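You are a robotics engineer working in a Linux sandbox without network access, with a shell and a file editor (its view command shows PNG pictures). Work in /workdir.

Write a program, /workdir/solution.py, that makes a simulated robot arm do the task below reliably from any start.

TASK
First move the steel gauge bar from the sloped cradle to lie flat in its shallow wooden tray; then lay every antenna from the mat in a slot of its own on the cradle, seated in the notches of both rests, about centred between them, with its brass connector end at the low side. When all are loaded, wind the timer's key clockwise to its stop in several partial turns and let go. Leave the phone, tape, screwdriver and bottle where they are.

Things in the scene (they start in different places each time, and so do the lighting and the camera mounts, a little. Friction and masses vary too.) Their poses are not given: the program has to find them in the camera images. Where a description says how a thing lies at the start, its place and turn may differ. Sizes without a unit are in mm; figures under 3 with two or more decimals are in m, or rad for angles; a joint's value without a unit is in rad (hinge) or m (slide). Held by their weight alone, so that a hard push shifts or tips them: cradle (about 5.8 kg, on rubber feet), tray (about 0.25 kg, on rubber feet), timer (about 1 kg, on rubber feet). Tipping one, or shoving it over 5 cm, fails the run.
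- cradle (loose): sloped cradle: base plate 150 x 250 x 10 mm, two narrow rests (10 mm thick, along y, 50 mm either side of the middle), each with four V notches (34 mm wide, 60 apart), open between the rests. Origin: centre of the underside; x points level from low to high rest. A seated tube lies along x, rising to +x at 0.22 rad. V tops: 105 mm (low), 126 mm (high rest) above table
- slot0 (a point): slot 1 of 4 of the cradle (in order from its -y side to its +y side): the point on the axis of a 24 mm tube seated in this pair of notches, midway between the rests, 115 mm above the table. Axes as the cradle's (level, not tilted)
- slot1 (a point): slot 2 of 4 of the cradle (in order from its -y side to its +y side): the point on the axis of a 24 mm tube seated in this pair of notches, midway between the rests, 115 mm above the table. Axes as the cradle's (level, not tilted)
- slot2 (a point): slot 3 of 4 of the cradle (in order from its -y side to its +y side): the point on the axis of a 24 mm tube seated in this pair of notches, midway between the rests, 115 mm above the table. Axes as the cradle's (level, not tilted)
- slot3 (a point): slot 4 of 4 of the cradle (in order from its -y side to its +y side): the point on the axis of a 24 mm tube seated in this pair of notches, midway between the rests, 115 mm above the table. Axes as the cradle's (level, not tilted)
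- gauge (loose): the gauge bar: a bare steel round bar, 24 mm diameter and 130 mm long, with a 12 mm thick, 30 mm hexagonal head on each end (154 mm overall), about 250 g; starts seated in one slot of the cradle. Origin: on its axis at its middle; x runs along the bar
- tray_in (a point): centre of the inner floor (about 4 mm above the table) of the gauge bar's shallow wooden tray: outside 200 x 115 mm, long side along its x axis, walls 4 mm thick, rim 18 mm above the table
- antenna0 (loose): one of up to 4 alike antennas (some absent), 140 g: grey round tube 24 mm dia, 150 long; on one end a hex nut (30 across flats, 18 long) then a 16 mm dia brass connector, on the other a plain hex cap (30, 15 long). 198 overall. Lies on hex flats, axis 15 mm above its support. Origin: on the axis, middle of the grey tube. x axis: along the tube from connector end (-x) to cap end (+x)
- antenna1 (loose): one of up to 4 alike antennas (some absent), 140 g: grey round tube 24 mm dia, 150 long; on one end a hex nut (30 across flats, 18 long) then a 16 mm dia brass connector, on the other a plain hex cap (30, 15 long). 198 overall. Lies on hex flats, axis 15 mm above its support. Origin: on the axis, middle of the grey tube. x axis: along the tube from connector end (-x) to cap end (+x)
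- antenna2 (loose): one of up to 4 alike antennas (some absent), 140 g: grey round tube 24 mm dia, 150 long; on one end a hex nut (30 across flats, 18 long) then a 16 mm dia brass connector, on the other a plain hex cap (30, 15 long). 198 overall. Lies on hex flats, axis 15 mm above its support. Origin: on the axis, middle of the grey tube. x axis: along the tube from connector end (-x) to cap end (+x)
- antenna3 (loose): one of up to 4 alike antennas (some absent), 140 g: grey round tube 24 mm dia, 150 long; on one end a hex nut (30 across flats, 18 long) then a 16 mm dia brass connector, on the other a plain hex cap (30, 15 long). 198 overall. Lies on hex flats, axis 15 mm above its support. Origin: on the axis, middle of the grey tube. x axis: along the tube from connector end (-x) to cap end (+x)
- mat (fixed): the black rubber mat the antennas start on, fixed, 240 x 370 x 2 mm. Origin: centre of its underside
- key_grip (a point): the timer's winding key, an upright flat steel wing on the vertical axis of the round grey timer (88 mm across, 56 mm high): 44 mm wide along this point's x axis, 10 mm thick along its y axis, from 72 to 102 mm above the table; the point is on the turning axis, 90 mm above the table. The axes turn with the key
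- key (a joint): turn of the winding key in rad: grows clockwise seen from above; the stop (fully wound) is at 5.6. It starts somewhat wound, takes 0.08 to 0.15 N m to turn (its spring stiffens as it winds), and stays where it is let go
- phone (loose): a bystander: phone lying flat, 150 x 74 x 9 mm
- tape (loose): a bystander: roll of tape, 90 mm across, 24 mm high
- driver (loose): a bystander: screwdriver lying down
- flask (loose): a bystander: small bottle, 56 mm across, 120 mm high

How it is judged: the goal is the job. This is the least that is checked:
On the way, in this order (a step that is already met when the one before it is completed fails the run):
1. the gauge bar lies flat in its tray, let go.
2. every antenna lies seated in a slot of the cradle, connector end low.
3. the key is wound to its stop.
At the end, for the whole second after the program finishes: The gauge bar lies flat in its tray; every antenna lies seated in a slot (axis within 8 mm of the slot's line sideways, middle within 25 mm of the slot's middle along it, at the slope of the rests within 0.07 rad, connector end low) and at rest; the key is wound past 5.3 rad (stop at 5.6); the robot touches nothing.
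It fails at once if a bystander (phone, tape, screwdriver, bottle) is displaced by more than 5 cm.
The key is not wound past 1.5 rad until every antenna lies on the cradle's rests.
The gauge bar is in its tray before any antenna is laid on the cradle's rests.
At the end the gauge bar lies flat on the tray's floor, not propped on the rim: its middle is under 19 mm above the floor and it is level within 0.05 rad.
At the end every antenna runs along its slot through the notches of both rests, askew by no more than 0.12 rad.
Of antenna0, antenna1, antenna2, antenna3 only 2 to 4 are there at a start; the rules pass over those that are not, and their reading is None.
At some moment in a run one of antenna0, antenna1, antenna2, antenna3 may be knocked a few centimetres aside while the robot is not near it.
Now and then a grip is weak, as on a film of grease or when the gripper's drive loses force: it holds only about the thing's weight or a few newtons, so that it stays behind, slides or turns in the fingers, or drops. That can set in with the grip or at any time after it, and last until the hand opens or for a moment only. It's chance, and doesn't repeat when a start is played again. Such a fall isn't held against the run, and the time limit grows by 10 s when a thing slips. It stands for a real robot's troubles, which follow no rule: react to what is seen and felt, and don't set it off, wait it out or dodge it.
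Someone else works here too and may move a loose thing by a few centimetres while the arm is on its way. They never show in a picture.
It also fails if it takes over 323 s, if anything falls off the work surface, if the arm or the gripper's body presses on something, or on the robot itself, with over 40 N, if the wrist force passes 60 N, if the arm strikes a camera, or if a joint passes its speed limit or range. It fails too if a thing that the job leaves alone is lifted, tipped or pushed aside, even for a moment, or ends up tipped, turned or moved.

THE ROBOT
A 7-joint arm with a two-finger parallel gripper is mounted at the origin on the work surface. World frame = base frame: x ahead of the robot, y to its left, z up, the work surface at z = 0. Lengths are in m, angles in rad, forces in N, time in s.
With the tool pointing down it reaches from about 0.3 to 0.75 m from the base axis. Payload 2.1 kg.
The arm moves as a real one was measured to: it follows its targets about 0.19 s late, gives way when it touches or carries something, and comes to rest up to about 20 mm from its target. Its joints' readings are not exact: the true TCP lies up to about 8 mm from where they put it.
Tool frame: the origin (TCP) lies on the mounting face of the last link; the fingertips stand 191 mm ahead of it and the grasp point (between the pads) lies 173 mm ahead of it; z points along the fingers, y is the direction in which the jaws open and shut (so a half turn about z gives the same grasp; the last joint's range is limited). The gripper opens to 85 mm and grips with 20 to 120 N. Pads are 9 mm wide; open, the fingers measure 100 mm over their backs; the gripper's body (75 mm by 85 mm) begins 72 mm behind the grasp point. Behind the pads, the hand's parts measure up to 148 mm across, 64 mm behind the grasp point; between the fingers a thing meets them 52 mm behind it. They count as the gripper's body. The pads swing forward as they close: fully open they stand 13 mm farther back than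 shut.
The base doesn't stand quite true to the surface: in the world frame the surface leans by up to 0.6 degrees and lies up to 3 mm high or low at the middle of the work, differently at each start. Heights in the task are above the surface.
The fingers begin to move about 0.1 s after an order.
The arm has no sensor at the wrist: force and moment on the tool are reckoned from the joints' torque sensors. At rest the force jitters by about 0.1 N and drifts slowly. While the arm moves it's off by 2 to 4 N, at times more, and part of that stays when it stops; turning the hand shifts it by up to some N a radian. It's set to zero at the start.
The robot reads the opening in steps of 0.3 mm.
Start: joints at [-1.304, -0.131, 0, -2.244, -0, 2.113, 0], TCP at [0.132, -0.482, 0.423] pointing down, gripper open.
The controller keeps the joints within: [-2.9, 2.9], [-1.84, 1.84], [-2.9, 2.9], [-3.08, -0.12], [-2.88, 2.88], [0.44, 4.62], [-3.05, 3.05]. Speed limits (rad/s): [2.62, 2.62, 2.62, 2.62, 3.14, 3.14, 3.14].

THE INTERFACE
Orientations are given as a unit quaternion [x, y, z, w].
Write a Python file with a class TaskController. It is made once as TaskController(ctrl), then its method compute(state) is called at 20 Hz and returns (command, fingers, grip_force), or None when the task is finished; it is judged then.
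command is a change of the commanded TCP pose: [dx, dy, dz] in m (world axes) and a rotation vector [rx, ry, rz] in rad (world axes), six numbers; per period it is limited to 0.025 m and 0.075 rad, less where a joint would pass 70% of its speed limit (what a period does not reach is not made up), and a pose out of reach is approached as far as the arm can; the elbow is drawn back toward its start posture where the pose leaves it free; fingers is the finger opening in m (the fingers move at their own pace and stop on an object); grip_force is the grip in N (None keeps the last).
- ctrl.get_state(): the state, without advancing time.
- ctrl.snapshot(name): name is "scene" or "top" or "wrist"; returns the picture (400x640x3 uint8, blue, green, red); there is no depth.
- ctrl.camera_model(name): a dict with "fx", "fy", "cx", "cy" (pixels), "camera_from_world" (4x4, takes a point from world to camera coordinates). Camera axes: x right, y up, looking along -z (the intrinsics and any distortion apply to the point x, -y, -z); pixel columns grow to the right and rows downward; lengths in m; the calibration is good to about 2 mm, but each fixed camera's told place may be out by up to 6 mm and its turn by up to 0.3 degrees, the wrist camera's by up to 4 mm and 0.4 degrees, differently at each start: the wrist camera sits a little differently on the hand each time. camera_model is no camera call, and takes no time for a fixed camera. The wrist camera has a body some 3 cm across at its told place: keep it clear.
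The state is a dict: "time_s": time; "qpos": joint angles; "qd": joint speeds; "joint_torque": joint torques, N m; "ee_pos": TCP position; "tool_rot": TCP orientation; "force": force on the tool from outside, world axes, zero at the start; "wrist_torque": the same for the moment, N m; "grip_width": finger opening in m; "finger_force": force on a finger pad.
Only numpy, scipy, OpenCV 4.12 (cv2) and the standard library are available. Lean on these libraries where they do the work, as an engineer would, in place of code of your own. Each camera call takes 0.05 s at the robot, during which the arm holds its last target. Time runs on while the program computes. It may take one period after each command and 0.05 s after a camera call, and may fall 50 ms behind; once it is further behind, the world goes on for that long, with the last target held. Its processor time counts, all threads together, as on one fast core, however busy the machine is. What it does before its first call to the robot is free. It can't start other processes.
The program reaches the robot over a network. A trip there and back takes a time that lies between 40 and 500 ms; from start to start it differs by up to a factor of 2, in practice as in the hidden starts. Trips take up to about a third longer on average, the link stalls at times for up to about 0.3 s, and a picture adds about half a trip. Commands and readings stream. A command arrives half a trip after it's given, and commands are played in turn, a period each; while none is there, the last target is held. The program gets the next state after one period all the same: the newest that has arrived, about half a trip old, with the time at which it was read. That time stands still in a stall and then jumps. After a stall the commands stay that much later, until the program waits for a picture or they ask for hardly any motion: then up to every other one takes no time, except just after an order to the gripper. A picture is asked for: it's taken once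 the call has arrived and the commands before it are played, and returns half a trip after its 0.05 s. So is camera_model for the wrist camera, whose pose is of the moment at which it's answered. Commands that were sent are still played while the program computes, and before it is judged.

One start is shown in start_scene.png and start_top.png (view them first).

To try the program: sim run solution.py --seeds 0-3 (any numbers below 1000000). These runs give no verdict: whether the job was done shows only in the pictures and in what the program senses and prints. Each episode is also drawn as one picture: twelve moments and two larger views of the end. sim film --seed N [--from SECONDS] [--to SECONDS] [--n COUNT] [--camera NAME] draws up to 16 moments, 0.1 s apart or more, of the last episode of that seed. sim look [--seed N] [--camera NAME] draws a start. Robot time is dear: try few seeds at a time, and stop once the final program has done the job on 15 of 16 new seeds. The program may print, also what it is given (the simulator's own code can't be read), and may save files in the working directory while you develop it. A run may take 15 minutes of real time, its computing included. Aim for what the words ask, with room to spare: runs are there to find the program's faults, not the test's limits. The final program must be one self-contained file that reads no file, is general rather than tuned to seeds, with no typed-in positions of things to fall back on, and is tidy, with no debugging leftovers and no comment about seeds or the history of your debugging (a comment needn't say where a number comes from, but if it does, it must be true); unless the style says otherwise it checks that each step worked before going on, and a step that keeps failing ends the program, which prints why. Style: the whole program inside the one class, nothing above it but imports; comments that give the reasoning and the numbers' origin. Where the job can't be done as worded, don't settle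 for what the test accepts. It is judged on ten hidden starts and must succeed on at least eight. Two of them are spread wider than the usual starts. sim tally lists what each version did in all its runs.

View /workdir/start_scene.png

View /workdir/start_top.png

```bash
cd /workdir; ls -la; sim --help; sim run --help; sim look --help; sim film --help; nproc; python3 -c "import cv2,scipy,numpy,sys;print(cv2.__version__,scipy.__version__,numpy.__version__,sys.version)"
```

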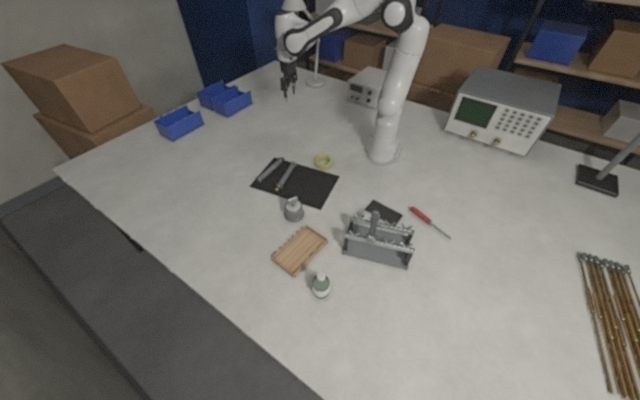

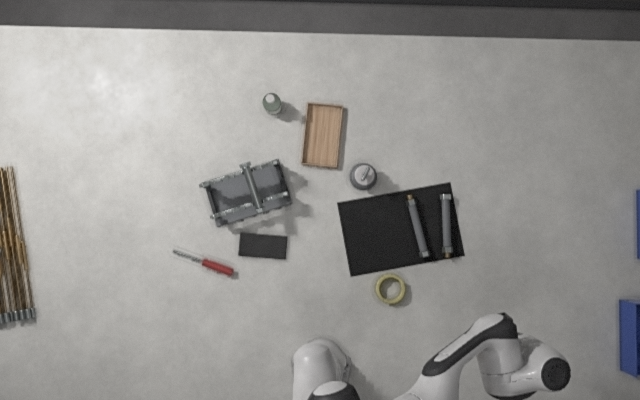

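```text
total 616
drwxr-xr-x  3 agent agent   4096 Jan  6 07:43 .
drwxr-xr-x 23 root  root    4096 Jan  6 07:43 ..
drwxr-xr-x  2 agent agent   4096 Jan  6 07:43 pics
-rw-r--r--  1 agent agent 322303 Jan  1  1970 start_scene.png
-rw-r--r--  1 agent agent 294110 Jan  1  1970 start_top.png
usage: sim [-h] {run,look,film,tally} ...

positional arguments:
  {run,look,film,tally}

options:
  -h, --help            show this help message and exit
usage: sim run [-h] [--seeds SEEDS] [--film] program

positional arguments:
  program

options:
  -h, --help     show this help message and exit
  --seeds SEEDS
  --film
usage: sim look [-h] [--seed SEED] [--camera CAMERA]

options:
  -h, --help       show this help message and exit
  --seed SEED
  --camera CAMERA
usage: sim film [-h] [--seed SEED] [--from START] [--to STOP] [--n N]
                [--camera CAMERA]

options:
  -h, --help       show this help message and exit
  --seed SEED
  --from START
  --to STOP
  --n N
  --camera CAMERA
4
4.12.0 1.16.1 2.3.5 3.13.15 (main, Aug  5 2026, 12:25:43) [GCC 15.3.0]
```

```bash
cd /workdir; for s in 0 1 2 3 4 5; do sim look --seed $s --camera top; done; sim look --seed 0 --camera wrist; ls pics; sim tally; python3 -c "import matplotlib; print('mpl')"; pip list 2>/dev/null
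```

```text
picture: /workdir/pics/look_1.png
picture: /workdir/pics/look_2.png
picture: /workdir/pics/look_3.png
picture: /workdir/pics/look_4.png
picture: /workdir/pics/look_5.png
picture: /workdir/pics/look_6.png
picture: /workdir/pics/look_7.png
look_1.png
look_2.png
look_3.png
look_4.png
look_5.png
look_6.png
look_7.png
no runs yet
Traceback (most recent call last):
  File "<string>", line 1, in <module>
    import matplotlib; print('mpl')
    ^^^^^^^^^^^^^^^^^
ModuleNotFoundError: No module named 'matplotlib'
```

```bash
cd /workdir; python3 -c "
import cv2,numpy as np
im=[cv2.imread(f'pics/look_{i}.png') for i in range(1,7)]
print(im[0].shape)
cv2.imwrite('m.png',np.vstack([np.hstack(im[i:i+2]) for i in (0,2,4)]))"
```

View /workdir/m.png

View /workdir/pics/look_7.png

```text
(400, 640, 3)
```

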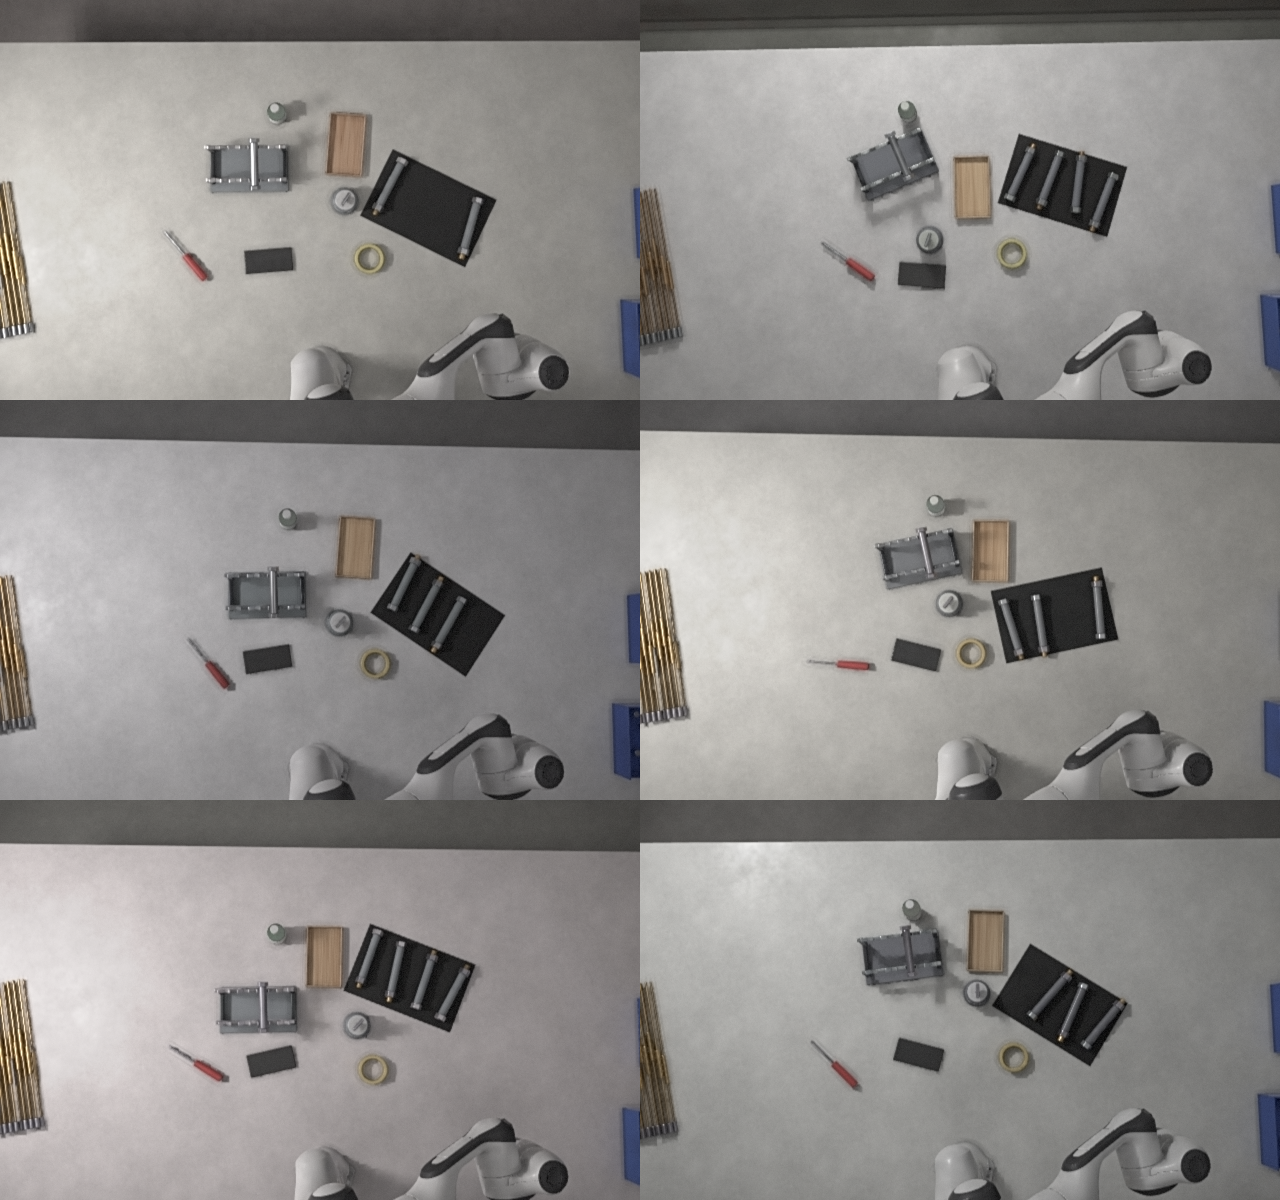

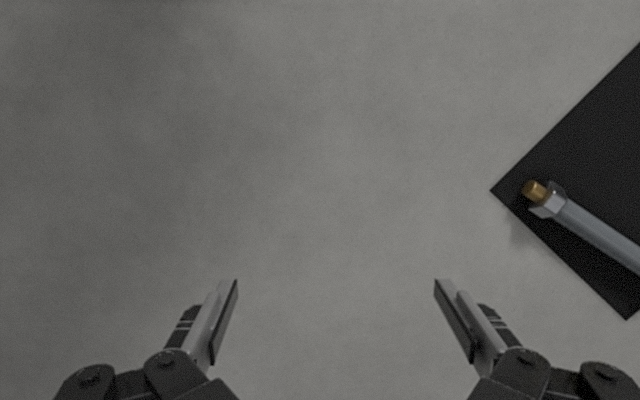

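```bash
mkdir -p /workdir/dev /workdir/data; cd /workdir; cat > dev/explore.py <<'E'
import numpy as np, cv2, pickle, time, os
from scipy.spatial.transform import Rotation as R
class TaskController:
    def __init__(s, ctrl):
        s.c=ctrl; s.log=[]; s.pics=[]
        st=ctrl.get_state(); print(st)
        for n in ('top','scene','wrist'): print(n, ctrl.camera_model(n))
        s.p=np.array(st['ee_pos']); s.R=R.from_quat(st['tool_rot']); s.st=st; s.g=0.085
        s.gen=s.run()
    def compute(s,st):
        s.st=st
        try: cmd=next(s.gen)
        except StopIteration:
            pickle.dump((s.log,s.pics),open('/workdir/data/ex_%d.pkl'%len(os.listdir('/workdir/data')),'wb')); return None
        s.log.append((dict(st),s.p.copy(),s.R.as_quat(),s.g))
        return cmd,s.g,40
    def snap(s,n):
        t0=s.c.get_state()['time_s']
        im=s.c.snapshot(n); t1=s.c.get_state()['time_s']; m=s.c.camera_model(n); st=s.c.get_state()
        print(n,t0,t1,st['time_s'],np.round(np.array(st['ee_pos'])-s.p,4),np.round((R.from_quat(st['tool_rot'])*s.R.inv()).as_rotvec(),4),np.round(st['force'],2),np.round(st['qpos'],2))
        s.pics.append((n,im,m,dict(st)))
    def move(s,p,Rt,v=0.3):
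        p0=s.p.copy();R0=s.R;rv=(Rt*R0.inv()).as_rotvec()
        T=max(np.linalg.norm(p-p0)/v,np.linalg.norm(rv)/0.8,0.3)*1.5;n=int(T*20)+1
        for i in range(1,n+1):
            u=i/n;u=u*u*(3-2*u)
            pn=p0+u*(p-p0);Rn=R.from_rotvec(u*rv)*R0
            c=np.r_[pn-s.p,(Rn*s.R.inv()).as_rotvec()];s.p=pn;s.R=Rn
            yield c
    def wait(s,t):
        for i in range(int(t*20)): yield np.zeros(6)
    def run(s):
        s.snap('top');s.snap('scene');s.snap('wrist')
        down=lambda a:R.from_euler('z',a)*R.from_euler('x',np.pi)
        for p,a in [((.45,-.3,.45),0),((.5,-.2,.36),0),((.55,0,.36),0),((.45,0,.36),0),((.55,.2,.45),0),((.55,.2,.38),0),((.55,.2,.38),1.57),((.55,.2,.38),-1.57)]:
            yield from s.move(np.array(p),down(a)); yield from s.wait(1.5); s.snap('wrist')
        s.snap('top');s.snap('scene')
        for g in (.06,.04,.024,0):
            s.g=g; yield from s.wait(1); s.snap('wrist')
E
time sim run dev/explore.py --seeds 1
```

```text
seed 1: ran (37.07 s)
  peaks (forces smoothed over 0.04 s; joint_speed as a share of its limit): {'wrist_N': 1.76, 'joint_speed': 0.28}
  printed:
    {'time_s': 0.0, 'qpos': array([-1.30399728e+00, -1.24248826e-01,  2.86171030e-06, -2.24301550e+00,
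           -9.60422321e-06,  2.11271529e+00, -6.48993837e-06]), 'qd': array([-0.00244547, -0.00033042,  0.00297932,  0.00199206,  0.00166105,
            0.00222483,  0.0011157 ]), 'joint_torque': array([  0.18850831, -27.39741561,   0.16679942,  23.72567145,
             0.72793839,   2.57221645,  -0.03226082]), 'ee_pos': array([ 0.13203655, -0.48308906,  0.4196052 ]), 'tool_rot': array([ 0.79487336, -0.60676782, -0.00240763, -0.00183251]), 'force': array([0., 0., 0.]), 'wrist_torque': array([ 0.00362848, -0.00830181,  0.00245617]), 'finger_force': 0.0, 'grip_width': 0.085536}
    top {'fx': 547.1862628992237, 'fy': 547.1862628992237, 'cx': 327.55945107049496, 'cy': 191.85003527691606, 'camera_from_world': array([[-2.01510865e-02, -9.99791758e-01, -3.22089827e-03,
             8.31603744e-03],
           [ 9.96283096e-01, -2.03500172e-02,  8.37010736e-02,
            -5.50738810e-01],
           [-8.37491888e-02, -1.52225893e-03,  9.96485703e-01,
            -1.72735201e+00],
           [ 0.00000000e+00,  0.00000000e+00,  0.00000000e+00,
             1.00000000e+00]])}
    scene {'fx': 273.1161550234032, 'fy': 273.1161550234032, 'cx': 320.2465385564845, 'cy': 203.08260204317122, 'camera_from_world': array([[-0.52847364,  0.8488893 ,  0.01012754,  0.2791433 ],
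           [-0.63999704, -0.40620961,  0.65222507,  0.29447317],
           [ 0.55778079,  0.33820216,  0.75795771, -1.44112907],
           [ 0.        ,  0.        ,  0.        ,  1.        ]])}
    wrist {'fx': 401.41174807617324, 'fy': 401.41174807617324, 'cx': 318.48338495987184, 'cy': 203.62489665530157, 'camera_from_world': array([[ 9.64638008e-01,  2.63578256e-01,  1.24522479e-04,
             6.37026127e-03],
           [-2.52103551e-01,  9.22780800e-01, -2.91409326e-01,
             5.15016122e-01],
           [-7.69240690e-02,  2.81073119e-01,  9.56598447e-01,
            -2.62878571e-01],
           [ 0.00000000e+00,  0.00000000e+00,  0.00000000e+00,
             1.00000000e+00]])}
    top 0.05 0.225 0.225 [-0. -0.  0.] [-0.  0. -0.] [-0.05 -0.   -0.  ] [-1.3  -0.12 -0.   -2.24 -0.    2.11  0.  ]
    scene 0.225 0.4083 0.4083 [-0. -0.  0.] [-0.  0.  0.] [-0.03  0.1   0.04] [-1.3  -0.12 -0.   -2.24 -0.    2.11 -0.  ]
    wrist 0.4083 0.5917 0.675 [-0.  0.  0.] [-0.  0. -0.] [-0.02  0.11  0.03] [-1.3  -0.12 -0.   -2.24 -0.    2.11  0.  ]
    wrist 4.625 4.8167 4.9 [-0.001   0.0024 -0.0032] [-0.0021 -0.0201 -0.0145] [ 0.56  5.43 -0.69] [-0.72 -0.04  0.13 -2.08  0.02  2.06 -0.58]
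    wrist 7.15 7.3417 7.425 [ 0.002  -0.0012 -0.0035] [0.0179 0.0102 0.0097] [0.93 5.04 0.19] [-0.5   0.07  0.12 -2.18  0.01  2.24 -0.39]
    wrist 9.975 10.1667 10.25 [-0.0037 -0.0006 -0.001 ] [0.0051 0.0064 0.0094] [1.11 4.42 0.37] [-0.14  0.08  0.14 -2.16 -0.01  2.24 -0.  ]
    wrist 12.3 12.4833 12.575 [ 0.0041 -0.0003  0.0008] [-0.0084  0.0157 -0.0004] [1.85 2.76 0.37] [-0.07 -0.18  0.07 -2.47  0.01  2.27 -0.  ]
    wrist 15.325 15.5083 15.6 [-0.0004 -0.001  -0.0039] [ 0.0104 -0.0159  0.0133] [ 0.55  4.31 -0.43] [ 0.23  0.09  0.12 -1.91 -0.01  2.03  0.34]
    wrist 17.6 17.7833 17.875 [ 0.0039  0.0002 -0.0054] [-0.0011  0.0163  0.0123] [0.68 5.13 0.95] [ 0.29  0.18  0.06 -1.98 -0.01  2.15  0.34]
    wrist 22.325 22.5083 22.6 [ 0.0034  0.0016 -0.0053] [-0.0017  0.0157 -0.0137] [-2.16  5.17  0.38] [ 0.29  0.18  0.06 -1.98 -0.01  2.15 -1.2 ]
    wrist 30.0 30.1917 30.275 [ 0.0037  0.0008 -0.0053] [-0.0217  0.0086  0.0212] [ 0.23  0.66 -0.44] [ 0.41  0.18 -0.06 -1.98 -0.01  2.15  1.9 ]
    top 30.275 30.4583 30.4583 [ 0.0037  0.0008 -0.0053] [-0.0216  0.0086  0.0212] [ 0.25  0.79 -0.54] [ 0.41  0.18 -0.06 -1.98 -0.01  2.15  1.9 ]
    scene 30.4583 30.6333 30.6333 [ 0.0037  0.0008 -0.0053] [-0.0216  0.0085  0.0212] [ 0.3   0.78 -0.52] [ 0.41  0.18 -0.06 -1.98 -0.01  2.15  1.9 ]
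    wrist 31.6333 31.825 31.9083 [ 0.0037  0.0008 -0.0054] [-0.0195  0.0094  0.0206] [-0.44  0.51 -0.52] [ 0.4   0.18 -0.05 -1.98 -0.01  2.15  1.9 ]
    wrist 32.9083 33.0917 33.175 [ 0.0037  0.0008 -0.0054] [-0.0181  0.01    0.0203] [-1.04  0.23  0.01] [ 0.39  0.18 -0.04 -1.98 -0.01  2.15  1.9 ]
    wrist 34.175 34.3583 34.45 [ 0.0037  0.0009 -0.0054] [-0.0171  0.0104  0.02  ] [-1.25  0.02 -0.02] [ 0.38  0.18 -0.04 -1.98 -0.01  2.15  1.9 ]
    wrist 35.45 35.6333 35.725 [ 0.0037  0.0009 -0.0055] [-0.0164  0.0106  0.0198] [-1.38 -0.04  0.09] [ 0.38  0.18 -0.03 -1.98 -0.01  2.15  1.9 ]
seed 1 drawn, picture: /workdir/pics/film_1_1.png
1 run

real	0m56.459s
user	0m0.032s
sys	0m0.000s
```

```bash
cd /workdir; ls data; cat > dev/v.py <<'E'
import pickle,cv2,numpy as np
from scipy.spatial.transform import Rotation as R
np.set_printoptions(precision=4,suppress=True,linewidth=200)
log,pics=pickle.load(open('data/ex_0.pkl','rb'))
w=[p for p in pics if p[0]=='wrist']
for n,im,m,st in w:
    T=np.eye(4);T[:3,:3]=R.from_quat(st['tool_rot']).as_matrix();T[:3,3]=st['ee_pos']
    X=np.linalg.inv(T)@np.linalg.inv(m['camera_from_world'])
    print(X[:3,3],R.from_matrix(X[:3,:3]).as_rotvec(),st['grip_width'])
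print(X)
ims=[p[1] for p in w[1:]]
cv2.imwrite('m.png',np.vstack([np.hstack(ims[i:i+2]) for i in (0,2,4)]))
cv2.imwrite('m2.png',np.vstack([np.hstack(ims[i:i+2]) for i in (6,8,10)]))
E
python3 dev/v.py
```

View /workdir/m.png

View /workdir/m2.png

View /workdir/pics/film_1_1.png

```text
ex_0.pkl
[-0.0846  0.0064  0.0186] [ 2.0591 -2.059  -0.3132] 0.085536
[-0.0846  0.0064  0.0186] [ 2.0592 -2.0589 -0.3132] 0.08496000000000001
[-0.0846  0.0065  0.0186] [ 2.0591 -2.0589 -0.3131] 0.08496000000000001
[-0.0846  0.0064  0.0186] [ 2.0591 -2.059  -0.3132] 0.08496000000000001
[-0.0846  0.0064  0.0186] [ 2.0591 -2.059  -0.3131] 0.08496000000000001
[-0.0846  0.0065  0.0186] [ 2.0592 -2.059  -0.3131] 0.08496000000000001
[-0.0846  0.0064  0.0186] [ 2.0591 -2.059  -0.3132] 0.08496000000000001
[-0.0846  0.0064  0.0186] [ 2.0591 -2.059  -0.3132] 0.08496000000000001
[-0.0846  0.0064  0.0186] [ 2.0592 -2.059  -0.3132] 0.08496000000000001
[-0.0846  0.0064  0.0186] [ 2.0591 -2.0589 -0.3131] 0.059904
[-0.0846  0.0064  0.0186] [ 2.0592 -2.059  -0.3131] 0.040032
[-0.0846  0.0064  0.0186] [ 2.0591 -2.059  -0.3132] 0.023904
[-0.0846  0.0064  0.0186] [ 2.0592 -2.059  -0.3132] 0.0
[[ 0.0001 -0.9548 -0.2972 -0.0846]
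 [-1.     -0.0001  0.0001  0.0064]
 [-0.0001  0.2972 -0.9548  0.0186]
 [ 0.      0.      0.      1.    ]]
```

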